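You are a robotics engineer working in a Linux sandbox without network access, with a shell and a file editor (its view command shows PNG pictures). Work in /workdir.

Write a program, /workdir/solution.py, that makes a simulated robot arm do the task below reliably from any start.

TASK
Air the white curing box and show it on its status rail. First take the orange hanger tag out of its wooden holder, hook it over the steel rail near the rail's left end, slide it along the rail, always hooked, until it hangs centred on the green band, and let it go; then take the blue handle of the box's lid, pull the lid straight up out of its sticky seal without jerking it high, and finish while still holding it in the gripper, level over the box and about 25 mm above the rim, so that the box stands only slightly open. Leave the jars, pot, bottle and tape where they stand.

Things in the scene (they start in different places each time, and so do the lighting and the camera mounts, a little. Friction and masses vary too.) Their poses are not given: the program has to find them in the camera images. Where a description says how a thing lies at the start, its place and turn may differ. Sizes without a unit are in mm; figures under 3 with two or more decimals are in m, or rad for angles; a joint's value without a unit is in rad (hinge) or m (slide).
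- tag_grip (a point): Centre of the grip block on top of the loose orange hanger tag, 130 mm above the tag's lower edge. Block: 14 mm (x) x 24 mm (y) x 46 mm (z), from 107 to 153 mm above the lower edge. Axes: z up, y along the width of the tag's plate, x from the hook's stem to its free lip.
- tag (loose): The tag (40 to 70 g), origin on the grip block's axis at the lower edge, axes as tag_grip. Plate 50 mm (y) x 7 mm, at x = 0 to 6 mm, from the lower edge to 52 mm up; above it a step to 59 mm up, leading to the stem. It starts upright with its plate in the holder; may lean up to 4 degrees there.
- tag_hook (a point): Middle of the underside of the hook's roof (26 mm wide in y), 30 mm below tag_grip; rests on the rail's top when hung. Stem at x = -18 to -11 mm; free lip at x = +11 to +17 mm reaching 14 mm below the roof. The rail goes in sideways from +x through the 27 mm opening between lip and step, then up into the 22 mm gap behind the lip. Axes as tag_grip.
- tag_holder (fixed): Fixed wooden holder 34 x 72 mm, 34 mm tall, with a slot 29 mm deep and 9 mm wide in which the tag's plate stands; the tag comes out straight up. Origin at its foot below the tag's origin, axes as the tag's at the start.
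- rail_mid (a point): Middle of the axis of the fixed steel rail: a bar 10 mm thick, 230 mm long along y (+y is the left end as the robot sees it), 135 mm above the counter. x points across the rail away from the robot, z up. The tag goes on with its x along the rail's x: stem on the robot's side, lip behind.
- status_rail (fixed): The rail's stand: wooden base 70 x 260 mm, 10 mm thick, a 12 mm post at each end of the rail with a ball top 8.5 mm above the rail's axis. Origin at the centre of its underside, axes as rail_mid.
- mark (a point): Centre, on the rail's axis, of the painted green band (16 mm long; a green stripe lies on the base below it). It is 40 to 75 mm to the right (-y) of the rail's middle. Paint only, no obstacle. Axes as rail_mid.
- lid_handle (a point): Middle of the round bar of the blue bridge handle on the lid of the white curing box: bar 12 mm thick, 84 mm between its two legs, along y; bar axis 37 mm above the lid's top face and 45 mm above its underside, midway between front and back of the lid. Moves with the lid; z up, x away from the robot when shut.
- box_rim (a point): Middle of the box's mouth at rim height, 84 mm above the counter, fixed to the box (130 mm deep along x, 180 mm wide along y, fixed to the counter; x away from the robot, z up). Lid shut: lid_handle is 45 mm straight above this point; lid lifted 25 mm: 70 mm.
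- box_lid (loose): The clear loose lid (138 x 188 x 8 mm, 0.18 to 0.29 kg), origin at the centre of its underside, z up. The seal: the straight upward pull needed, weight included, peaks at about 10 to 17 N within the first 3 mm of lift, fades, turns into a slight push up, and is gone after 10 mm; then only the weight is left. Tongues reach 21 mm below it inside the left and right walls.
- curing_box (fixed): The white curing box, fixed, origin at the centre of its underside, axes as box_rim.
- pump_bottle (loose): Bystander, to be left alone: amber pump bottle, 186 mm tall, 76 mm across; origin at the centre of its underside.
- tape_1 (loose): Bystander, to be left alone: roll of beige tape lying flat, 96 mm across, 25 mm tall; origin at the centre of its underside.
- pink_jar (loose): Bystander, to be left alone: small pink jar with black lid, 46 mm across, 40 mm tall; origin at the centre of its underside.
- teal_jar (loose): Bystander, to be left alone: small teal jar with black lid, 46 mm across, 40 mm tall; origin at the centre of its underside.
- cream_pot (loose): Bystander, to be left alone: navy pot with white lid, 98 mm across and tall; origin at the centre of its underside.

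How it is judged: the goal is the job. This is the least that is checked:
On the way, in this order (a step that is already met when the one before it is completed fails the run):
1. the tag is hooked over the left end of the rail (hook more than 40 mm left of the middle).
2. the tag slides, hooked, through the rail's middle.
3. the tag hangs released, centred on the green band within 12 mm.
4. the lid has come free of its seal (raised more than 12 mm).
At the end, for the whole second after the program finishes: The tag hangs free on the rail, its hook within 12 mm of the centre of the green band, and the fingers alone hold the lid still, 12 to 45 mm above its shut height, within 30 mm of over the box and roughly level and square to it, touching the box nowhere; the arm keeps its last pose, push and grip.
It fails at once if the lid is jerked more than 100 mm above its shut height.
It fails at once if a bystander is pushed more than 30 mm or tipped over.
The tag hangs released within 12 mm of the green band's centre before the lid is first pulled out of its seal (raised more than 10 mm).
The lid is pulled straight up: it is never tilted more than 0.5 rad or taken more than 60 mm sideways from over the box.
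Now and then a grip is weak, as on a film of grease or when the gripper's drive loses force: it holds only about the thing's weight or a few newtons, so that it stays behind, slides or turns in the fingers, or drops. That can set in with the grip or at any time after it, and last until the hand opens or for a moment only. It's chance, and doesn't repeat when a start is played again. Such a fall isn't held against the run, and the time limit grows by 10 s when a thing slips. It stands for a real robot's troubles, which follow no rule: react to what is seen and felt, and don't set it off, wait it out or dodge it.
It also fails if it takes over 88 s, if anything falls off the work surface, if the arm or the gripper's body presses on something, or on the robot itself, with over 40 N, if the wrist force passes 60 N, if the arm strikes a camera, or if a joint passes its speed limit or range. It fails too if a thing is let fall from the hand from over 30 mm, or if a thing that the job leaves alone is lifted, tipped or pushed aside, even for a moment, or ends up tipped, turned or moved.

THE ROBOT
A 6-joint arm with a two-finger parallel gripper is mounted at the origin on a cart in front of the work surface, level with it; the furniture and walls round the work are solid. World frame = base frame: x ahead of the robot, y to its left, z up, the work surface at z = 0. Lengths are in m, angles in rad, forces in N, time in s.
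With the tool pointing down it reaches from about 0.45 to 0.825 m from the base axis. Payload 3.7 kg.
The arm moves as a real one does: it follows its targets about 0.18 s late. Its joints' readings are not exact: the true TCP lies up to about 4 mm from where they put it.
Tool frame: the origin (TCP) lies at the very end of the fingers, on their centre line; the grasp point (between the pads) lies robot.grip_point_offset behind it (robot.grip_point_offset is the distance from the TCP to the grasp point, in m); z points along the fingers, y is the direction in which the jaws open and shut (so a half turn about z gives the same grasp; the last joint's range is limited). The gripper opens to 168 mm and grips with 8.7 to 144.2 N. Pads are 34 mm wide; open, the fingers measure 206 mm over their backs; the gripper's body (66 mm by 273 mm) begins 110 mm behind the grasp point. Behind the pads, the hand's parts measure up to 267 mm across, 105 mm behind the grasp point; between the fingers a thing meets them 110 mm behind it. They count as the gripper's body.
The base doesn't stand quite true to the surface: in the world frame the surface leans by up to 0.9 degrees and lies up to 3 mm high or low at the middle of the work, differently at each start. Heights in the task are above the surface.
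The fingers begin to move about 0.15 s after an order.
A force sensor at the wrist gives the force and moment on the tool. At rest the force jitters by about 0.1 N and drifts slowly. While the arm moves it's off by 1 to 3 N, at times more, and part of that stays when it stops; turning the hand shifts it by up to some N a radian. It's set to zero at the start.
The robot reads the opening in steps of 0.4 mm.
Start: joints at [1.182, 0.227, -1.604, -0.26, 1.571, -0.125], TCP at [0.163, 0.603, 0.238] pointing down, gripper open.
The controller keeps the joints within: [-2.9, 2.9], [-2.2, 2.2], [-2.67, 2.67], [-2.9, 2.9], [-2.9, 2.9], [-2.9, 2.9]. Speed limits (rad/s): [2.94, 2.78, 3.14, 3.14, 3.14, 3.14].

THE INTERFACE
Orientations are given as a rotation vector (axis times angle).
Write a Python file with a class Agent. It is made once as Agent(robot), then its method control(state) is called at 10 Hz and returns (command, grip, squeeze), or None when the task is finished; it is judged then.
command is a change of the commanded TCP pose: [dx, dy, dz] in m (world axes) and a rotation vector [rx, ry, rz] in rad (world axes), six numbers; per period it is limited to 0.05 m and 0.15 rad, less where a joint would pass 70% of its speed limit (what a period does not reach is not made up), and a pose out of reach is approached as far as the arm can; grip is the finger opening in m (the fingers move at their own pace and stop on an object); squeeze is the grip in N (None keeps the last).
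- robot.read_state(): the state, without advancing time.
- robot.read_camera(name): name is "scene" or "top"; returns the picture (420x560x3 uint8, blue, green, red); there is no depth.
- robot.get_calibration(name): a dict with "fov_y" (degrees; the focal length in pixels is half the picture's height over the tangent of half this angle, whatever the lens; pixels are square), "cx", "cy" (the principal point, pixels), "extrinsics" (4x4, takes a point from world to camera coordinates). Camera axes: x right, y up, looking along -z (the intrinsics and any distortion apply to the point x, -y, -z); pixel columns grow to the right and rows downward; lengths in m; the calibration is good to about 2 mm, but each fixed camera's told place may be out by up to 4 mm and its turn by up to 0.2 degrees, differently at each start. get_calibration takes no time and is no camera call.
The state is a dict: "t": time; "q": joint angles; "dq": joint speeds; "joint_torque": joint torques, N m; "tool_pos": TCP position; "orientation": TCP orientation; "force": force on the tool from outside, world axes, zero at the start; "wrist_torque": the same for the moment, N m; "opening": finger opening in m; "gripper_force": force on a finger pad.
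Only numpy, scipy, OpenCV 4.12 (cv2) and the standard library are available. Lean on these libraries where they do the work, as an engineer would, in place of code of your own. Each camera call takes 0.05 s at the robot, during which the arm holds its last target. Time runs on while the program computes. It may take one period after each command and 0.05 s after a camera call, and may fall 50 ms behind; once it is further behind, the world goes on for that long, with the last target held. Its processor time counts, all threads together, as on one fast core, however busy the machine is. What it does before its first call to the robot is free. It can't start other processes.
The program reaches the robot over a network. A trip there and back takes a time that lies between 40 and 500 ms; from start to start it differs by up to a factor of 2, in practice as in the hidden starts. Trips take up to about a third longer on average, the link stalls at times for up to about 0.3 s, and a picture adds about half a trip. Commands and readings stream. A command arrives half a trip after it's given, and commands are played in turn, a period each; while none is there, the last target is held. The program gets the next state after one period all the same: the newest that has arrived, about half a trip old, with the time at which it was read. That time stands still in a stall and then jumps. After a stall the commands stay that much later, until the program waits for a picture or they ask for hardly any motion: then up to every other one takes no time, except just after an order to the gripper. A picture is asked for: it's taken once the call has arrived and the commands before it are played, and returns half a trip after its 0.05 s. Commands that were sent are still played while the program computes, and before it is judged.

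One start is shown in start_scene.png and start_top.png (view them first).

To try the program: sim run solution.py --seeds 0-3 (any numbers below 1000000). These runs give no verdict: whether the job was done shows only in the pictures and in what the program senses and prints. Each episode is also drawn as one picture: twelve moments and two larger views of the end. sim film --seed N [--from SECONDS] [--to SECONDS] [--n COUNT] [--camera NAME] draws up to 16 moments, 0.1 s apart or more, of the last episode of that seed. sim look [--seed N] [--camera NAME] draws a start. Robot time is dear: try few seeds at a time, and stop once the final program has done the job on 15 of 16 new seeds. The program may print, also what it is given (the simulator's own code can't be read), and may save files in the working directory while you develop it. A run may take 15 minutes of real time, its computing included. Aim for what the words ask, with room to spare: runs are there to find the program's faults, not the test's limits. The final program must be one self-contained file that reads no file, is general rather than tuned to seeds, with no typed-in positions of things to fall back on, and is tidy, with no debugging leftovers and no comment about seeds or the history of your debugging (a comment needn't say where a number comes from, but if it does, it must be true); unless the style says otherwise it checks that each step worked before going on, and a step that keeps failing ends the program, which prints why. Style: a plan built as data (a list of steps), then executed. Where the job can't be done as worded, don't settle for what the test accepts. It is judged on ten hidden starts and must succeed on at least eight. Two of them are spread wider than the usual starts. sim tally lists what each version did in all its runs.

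View /workdir/start_scene.png

View /workdir/start_top.png

```bash
cd /workdir; ls -la; sim --help; sim run --help; sim look --help; sim film --help; nproc; python3 -V
```

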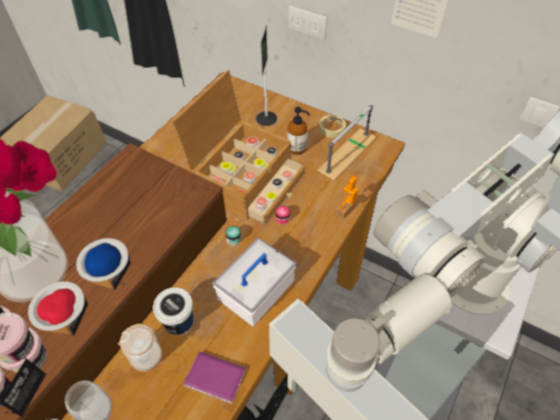

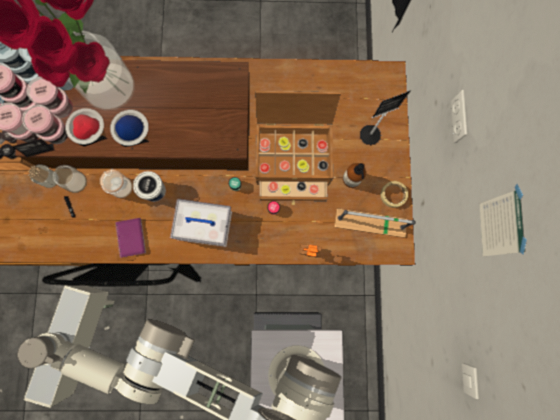

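```text
total 608
drwxr-xr-x  3 agent agent   4096 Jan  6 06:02 .
drwxr-xr-x 23 root  root    4096 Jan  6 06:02 ..
drwxr-xr-x  2 agent agent   4096 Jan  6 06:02 pics
-rw-r--r--  1 agent agent 296887 Jan  1  1970 start_scene.png
-rw-r--r--  1 agent agent 311178 Jan  1  1970 start_top.png
usage: sim [-h] {run,look,film,tally} ...

positional arguments:
  {run,look,film,tally}

options:
  -h, --help            show this help message and exit
usage: sim run [-h] [--seeds SEEDS] [--film] program

positional arguments:
  program

options:
  -h, --help     show this help message and exit
  --seeds SEEDS
  --film
usage: sim look [-h] [--seed SEED] [--camera CAMERA]

options:
  -h, --help       show this help message and exit
  --seed SEED
  --camera CAMERA
usage: sim film [-h] [--seed SEED] [--from START] [--to STOP] [--n N]
                [--camera CAMERA]

options:
  -h, --help       show this help message and exit
  --seed SEED
  --from START
  --to STOP
  --n N
  --camera CAMERA
4
Python 3.13.15
```

```bash
cd /workdir; mkdir -p data; cat > grab.py <<'E'
import numpy as np, cv2, pickle, time, os
class Agent:
    def __init__(s, robot):
        s.r=robot
        d={}
        d['state']=robot.read_state()
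        d['gpo']=robot.grip_point_offset
        for n in ('scene','top'):
            d[n]=[robot.read_camera(n) for _ in range(3)]
            d['cal_'+n]=robot.get_calibration(n)
        k=len(os.listdir('data'))
        pickle.dump(d,open(f'data/g{k:03d}_{os.getpid()}.pkl','wb'))
        print(k,d['state'],d['gpo'],d['cal_scene'],d['cal_top'],[a for a in dir(robot) if a[0]!='_'], robot.read_state()['t'])
    def control(s,state): return None
E
time sim run grab.py --seeds 0-1; ls data pics; time sim look --seed 2; ls pics
```

```text
seed 0: ran (2.78 s)
  peaks (forces smoothed over 0.04 s; joint_speed as a share of its limit): {'wrist_N': 0.04, 'joint_speed': 0.0}
  printed:
    1 {'t': 0.0, 'q': array([ 1.18189849,  0.226622  , -1.60495316, -0.25952654,  1.57080304,
           -0.12510614]), 'dq': array([ 7.26775210e-04, -3.89118321e-04, -9.83681518e-04, -5.96918316e-04,
           -9.80242422e-04,  9.55347380e-06]), 'joint_torque': array([-5.09164250e-02, -5.01469376e+01,  3.35915317e+01, -8.79778120e+00,
           -2.74374548e-02,  1.11935088e-02]), 'tool_pos': array([0.16278364, 0.6029776 , 0.23796005]), 'orientation': array([ 2.49379989e+00,  1.90961608e+00, -1.70380016e-03]), 'force': array([0., 0., 0.]), 'wrist_torque': array([-5.36676866e-05, -7.55121496e-04,  4.56780846e-04]), 'gripper_force': 0.0, 'opening': 0.167926} 0.0115 {'fov_y': 45.84314602616571, 'cx': 279.82532518247416, 'cy': 202.60179016681192, 'extrinsics': array([[-0.8739931 , -0.48554063, -0.01965589,  0.53148606],
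           [ 0.36921478, -0.68981293,  0.62276687, -0.22457842],
           [-0.31593751,  0.5370367 ,  0.78216052, -1.41887754],
           [ 0.        ,  0.        ,  0.        ,  1.        ]])} {'fov_y': 50.1512272984264, 'cx': 279.27597413927975, 'cy': 205.38793643476373, 'extrinsics': array([[ 0.00400438, -0.99997405, -0.00598864,  0.09677797],
           [ 0.98254672,  0.00282071,  0.1859946 , -0.60922163],
           [-0.18597288, -0.00662892,  0.98253252, -1.51956448],
           [ 0.        ,  0.        ,  0.        ,  1.        ]])} ['IKError', 'get_calibration', 'grip_point_offset', 'read_camera', 'read_state'] 1.4083
seed 1: ran (2.83 s)
  peaks (forces smoothed over 0.04 s; joint_speed as a share of its limit): {'wrist_N': 0.03, 'joint_speed': 0.0}
  printed:
    0 {'t': 0.0, 'q': array([ 1.18190829,  0.22662467, -1.60495934, -0.25953072,  1.57081362,
           -0.1250986 ]), 'dq': array([-0.00011402,  0.00011794, -0.00137371,  0.00025408,  0.00129139,
            0.00148837]), 'joint_torque': array([-5.52877868e-01, -4.96740851e+01,  3.37319422e+01, -8.83967552e+00,
           -2.58254836e-02,  2.60302581e-02]), 'tool_pos': array([0.16277415, 0.60297922, 0.23795599]), 'orientation': array([ 2.49380313e+00,  1.90962299e+00, -1.71850426e-03]), 'force': array([0., 0., 0.]), 'wrist_torque': array([0.00875229, 0.00583452, 0.00329796]), 'gripper_force': 0.0, 'opening': 0.167926} 0.0115 {'fov_y': 45.84314602616571, 'cx': 279.82532518247416, 'cy': 202.60179016681192, 'extrinsics': array([[-0.84895442, -0.52840796,  0.00783723,  0.57292059],
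           [ 0.41721488, -0.66105887,  0.62364486, -0.24884275],
           [-0.32435804,  0.53271587,  0.78166851, -1.41955714],
           [ 0.        ,  0.        ,  0.        ,  1.        ]])} {'fov_y': 50.1512272984264, 'cx': 279.27597413927975, 'cy': 205.38793643476373, 'extrinsics': array([[-0.01908381, -0.99980765,  0.00452355,  0.09087027],
           [ 0.9880476 , -0.01816677,  0.15307488, -0.57722313],
           [-0.15296326,  0.00739074,  0.98820424, -1.53445303],
           [ 0.        ,  0.        ,  0.        ,  1.        ]])} ['IKError', 'get_calibration', 'grip_point_offset', 'read_camera', 'read_state'] 1.4667
2 run
data:
g000_913.pkl
g001_910.pkl

pics:
picture: /workdir/pics/look_1.png
look_1.png

real	0m39.363s
user	0m0.029s
sys	0m0.014s

real	0m14.676s
user	0m0.032s
sys	0m0.014s
```

```bash
cd /workdir; cat > v.py <<'E'
import pickle,glob,cv2,numpy as np
for i,f in enumerate(sorted(glob.glob('data/g*.pkl'))):
    d=pickle.load(open(f,'rb'))
    print(np.std(d['top'][0].astype(float)-d['top'][1]), [np.linalg.inv(d['cal_'+n]['extrinsics'])[:3,3] for n in ('scene','top')])
    a=cv2.resize(d['top'][0][150:290,140:440],None,fx=5,fy=5,interpolation=cv2.INTER_CUBIC)
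    b=cv2.resize(d['scene'][0][70:340,140:440],None,fx=5,fy=5,interpolation=cv2.INTER_CUBIC)
    cv2.imwrite(f'pics/v{i}.png',np.vstack([a,b]))
E
python3 v.py
```

View /workdir/pics/v0.png

View /workdir/pics/v1.png

View /workdir/pics/look_1.png

```text
1.109478401939712 [array([0.1297596 , 0.89445671, 1.26032251]), array([0.33734315, 0.09170725, 1.60430029])]
1.0880693228054201 [array([0.09915619, 0.86513029, 1.26009682]), array([0.31560339, 0.08842083, 1.60691301])]
```

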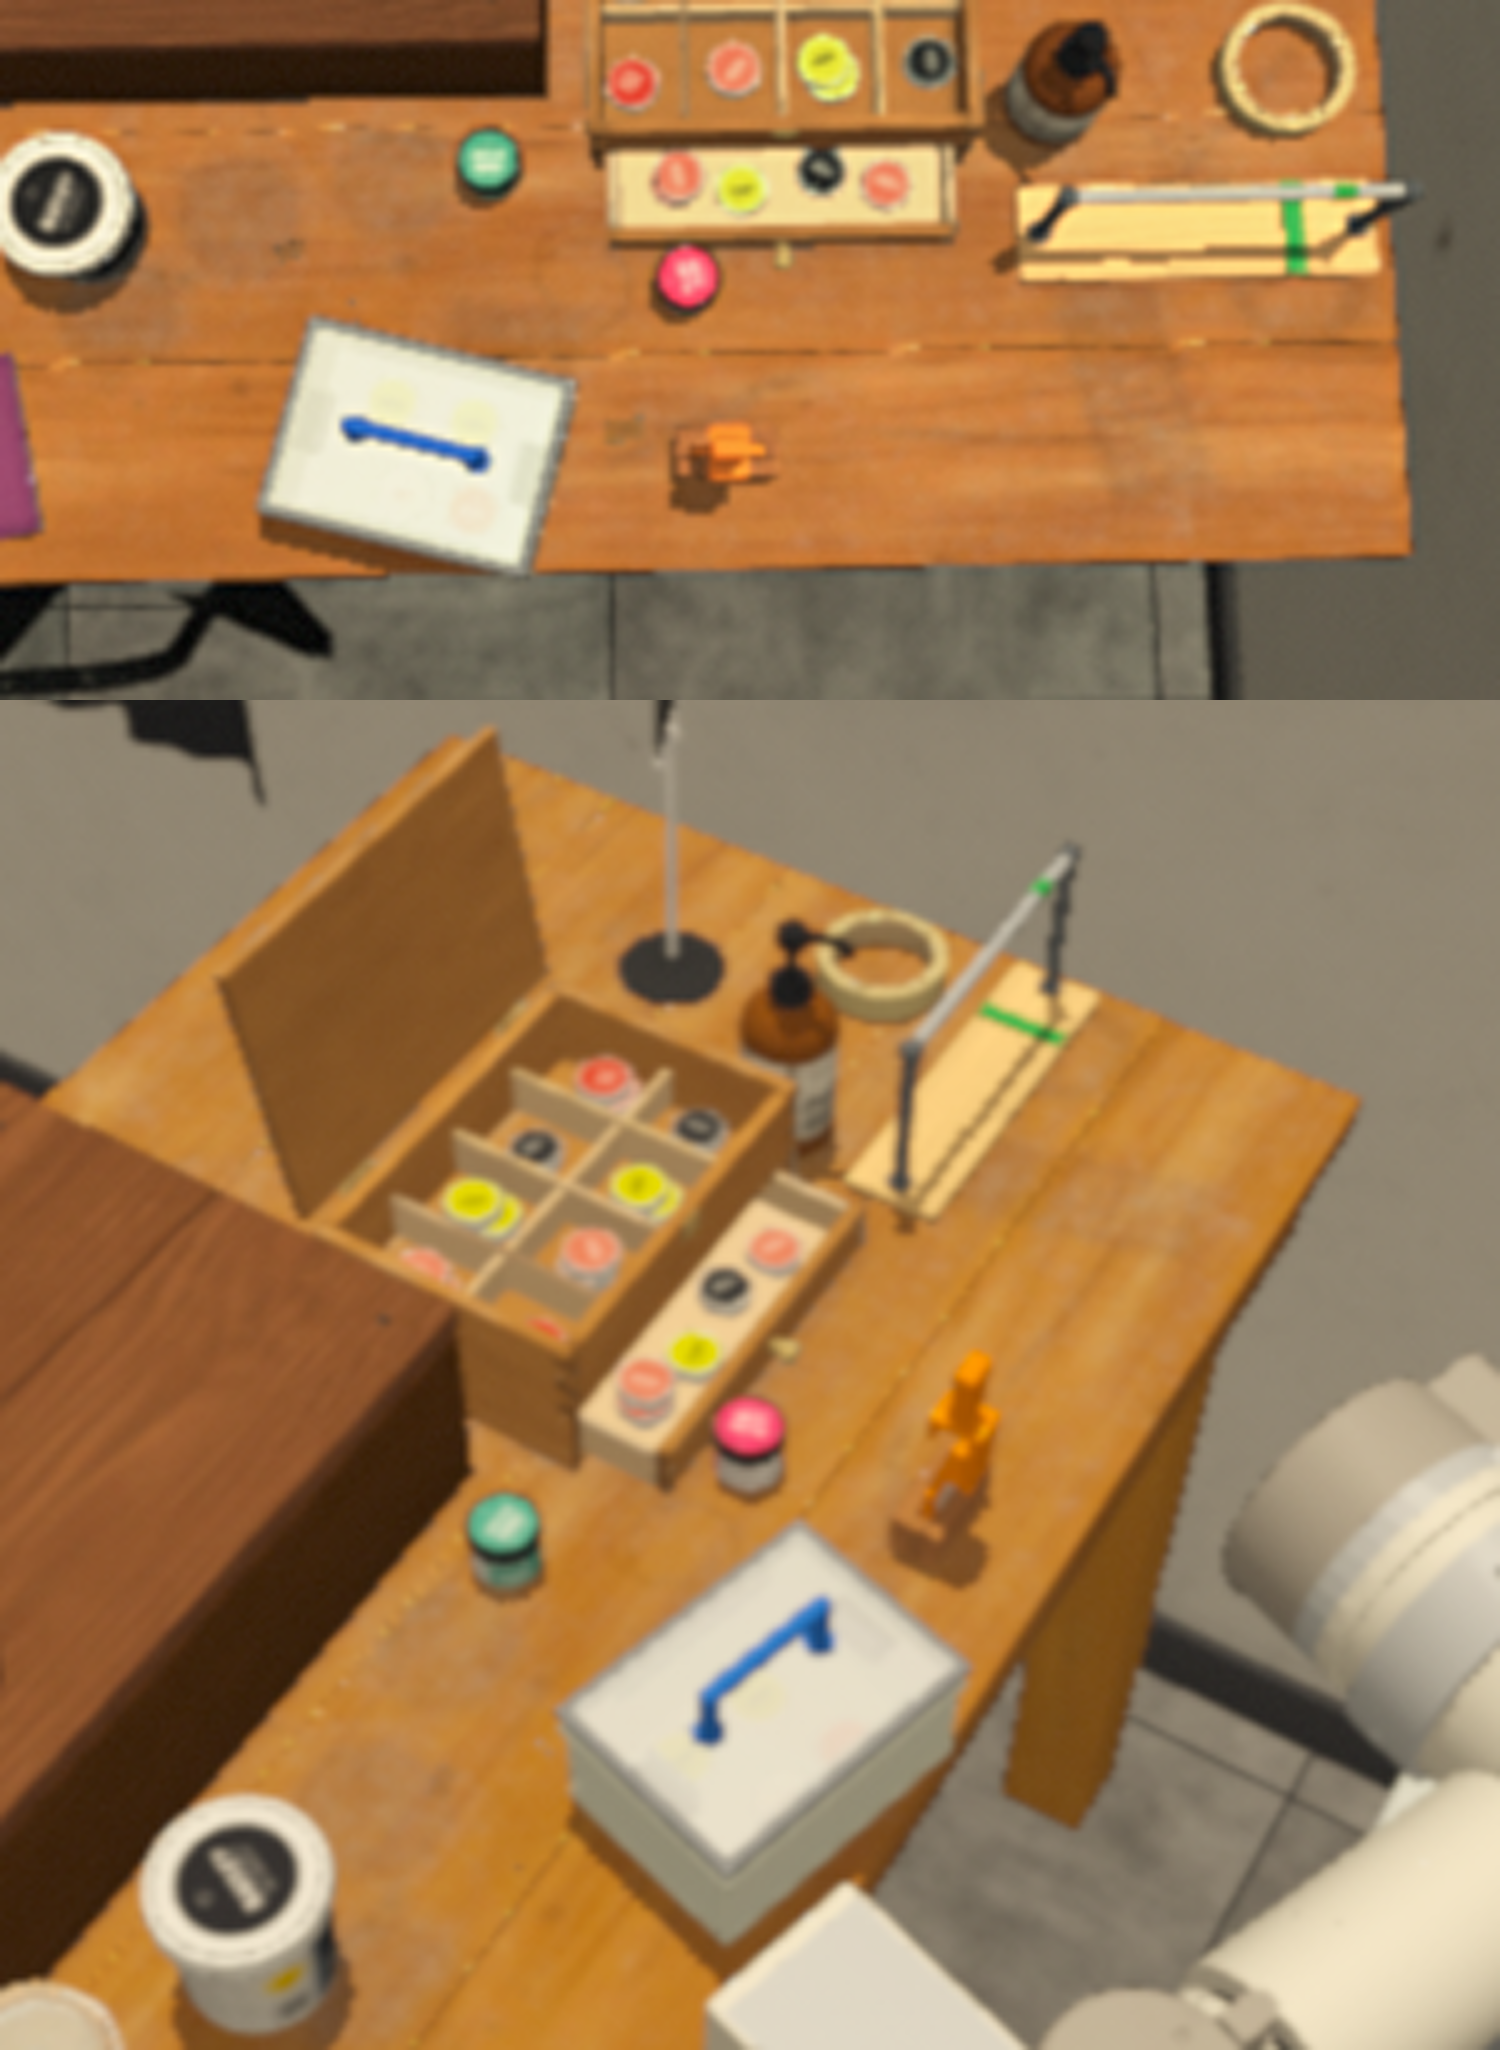

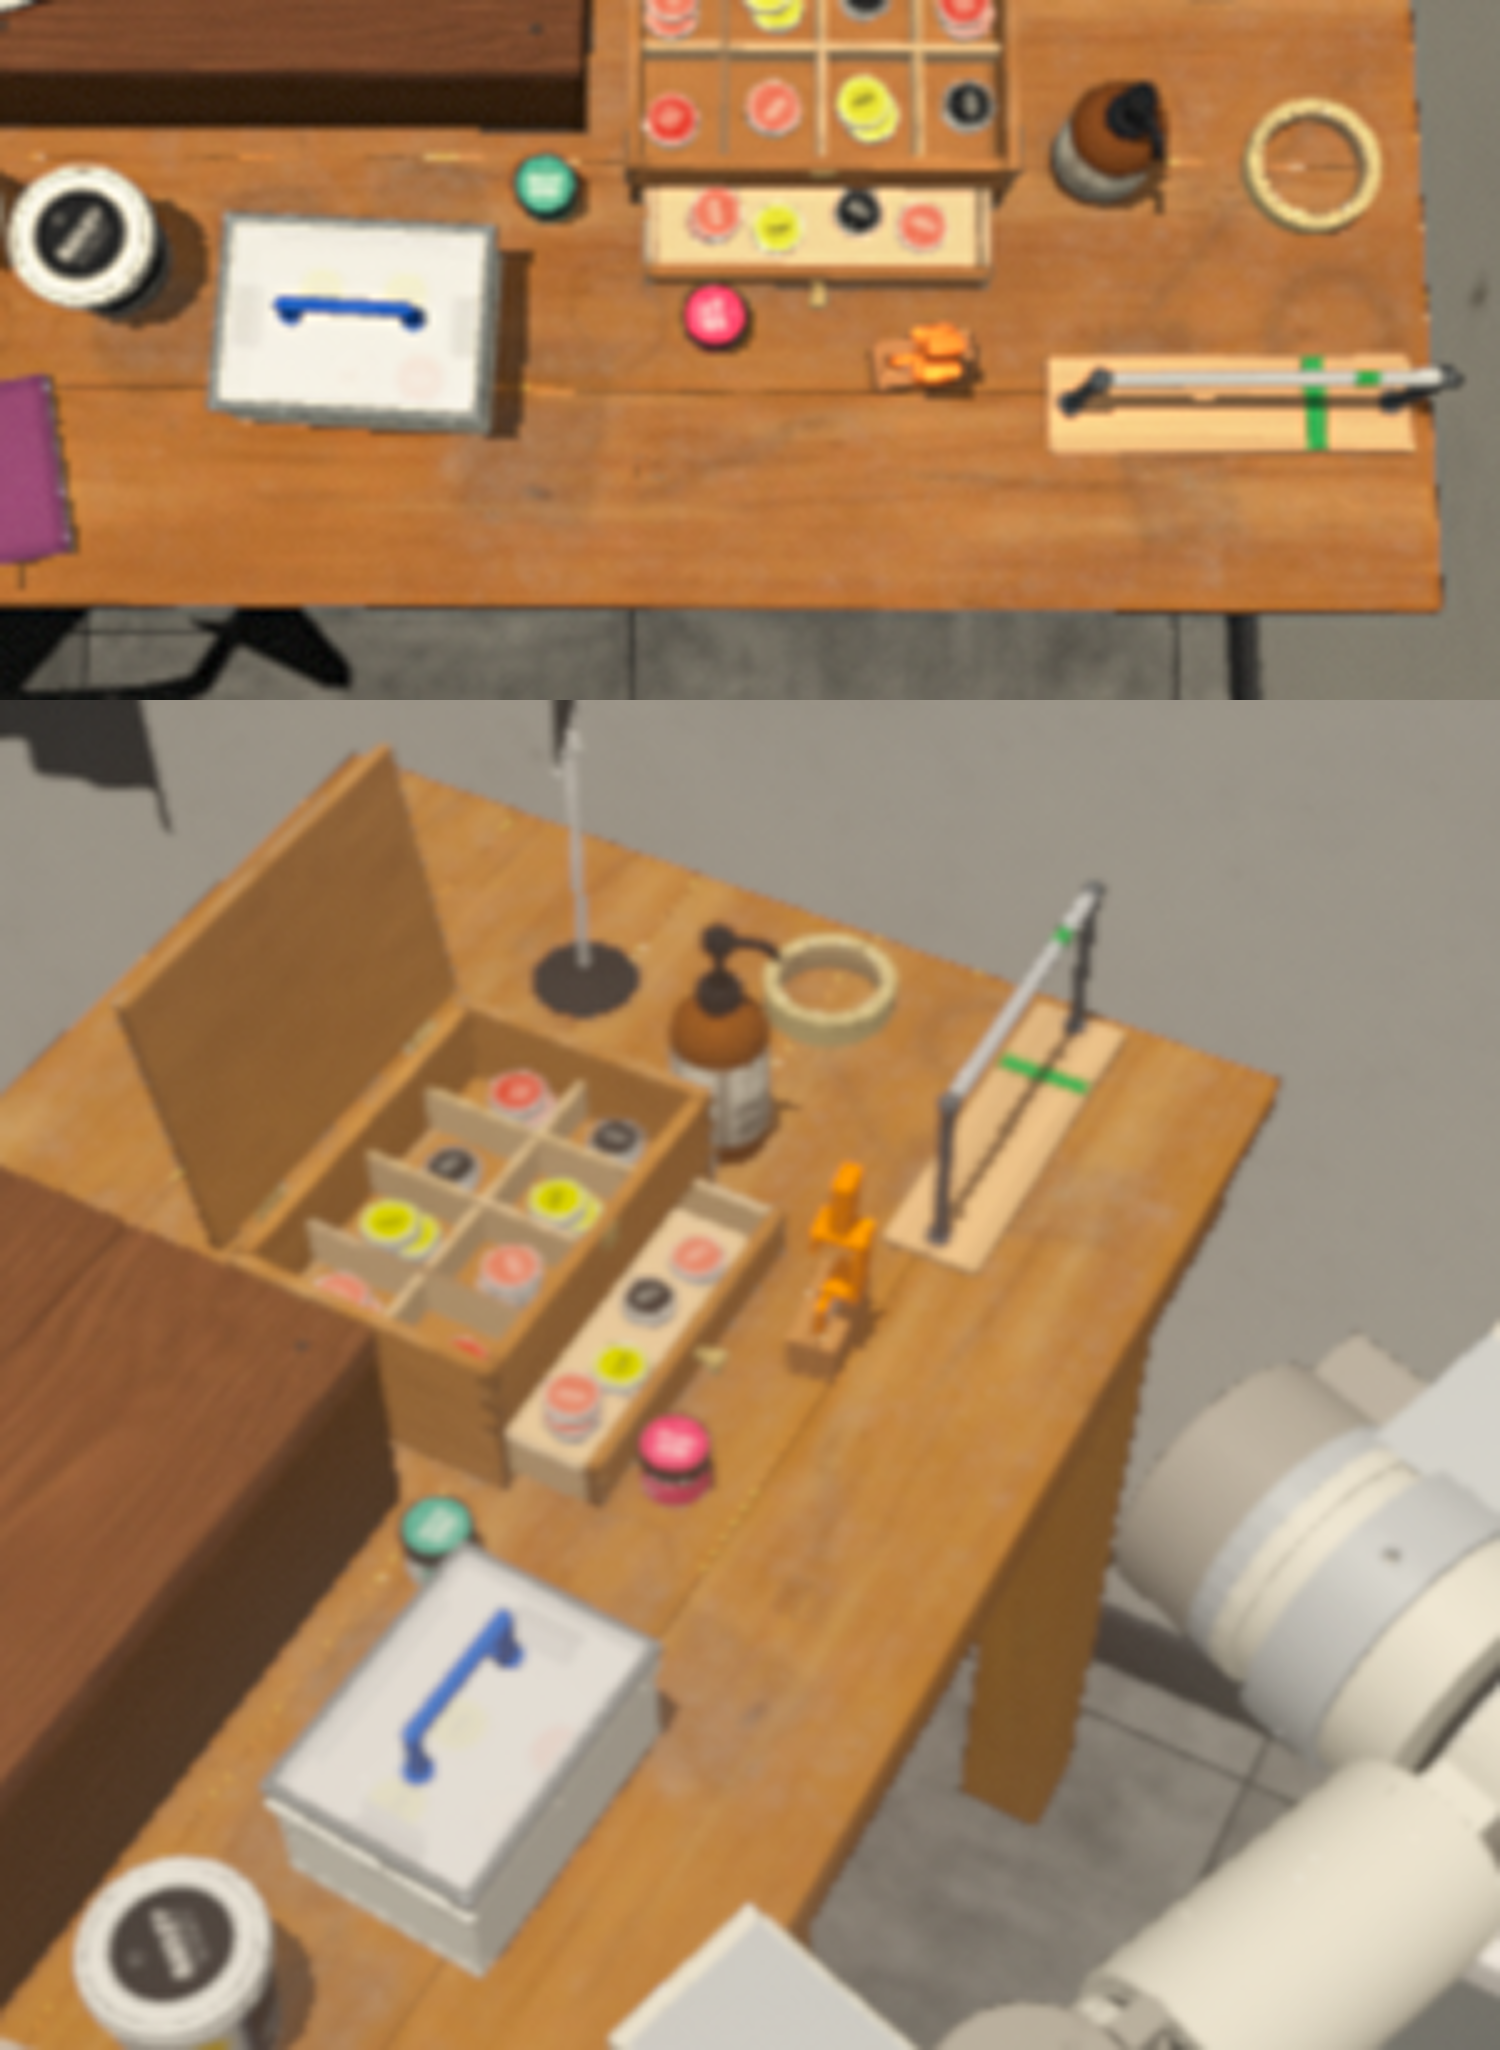

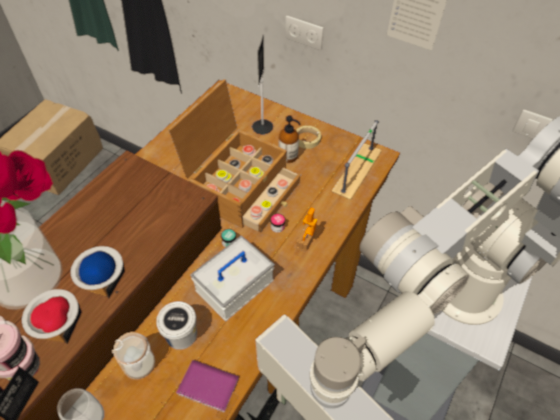

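```bash
cd /workdir; sed -i 's/range(3)/range(1)/; s/^        print.*/        print(k)/' grab.py; time sim run grab.py --seeds 2-17 | grep -c ran; ls data
cat > v.py <<'E'
import pickle,glob,cv2,numpy as np
T=[];S=[]
for i,f in enumerate(sorted(glob.glob('data/g*.pkl'))):
    d=pickle.load(open(f,'rb'))
    T.append(cv2.resize(d['top'][0][160:280,150:440],None,fx=2,fy=2,interpolation=cv2.INTER_CUBIC))
    S.append(cv2.resize(d['scene'][0][90:330,180:420],None,fx=1.5,fy=1.5,interpolation=cv2.INTER_CUBIC))
cv2.imwrite('pics/T.png',np.vstack([np.hstack(T[i:i+3]) for i in range(0,18,3)]))
S+=[S[0]*0]*2
cv2.imwrite('pics/S.png',np.vstack([np.hstack(S[i:i+5]) for i in range(0,20,5)]))
E
python3 v.py
```

View /workdir/pics/T.png

View /workdir/pics/S.png

```text
16
g000_913.pkl
g001_910.pkl
g002_993.pkl
g003_994.pkl
g004_996.pkl
g005_999.pkl
g006_1028.pkl
g007_1031.pkl
g008_1034.pkl
g009_1037.pkl
g010_1055.pkl
g011_1063.pkl
g012_1071.pkl
g013_1074.pkl
g014_1082.pkl
g015_1095.pkl
g016_1103.pkl
g017_1106.pkl

real	1m12.880s
user	0m0.056s
sys	0m0.018s
```

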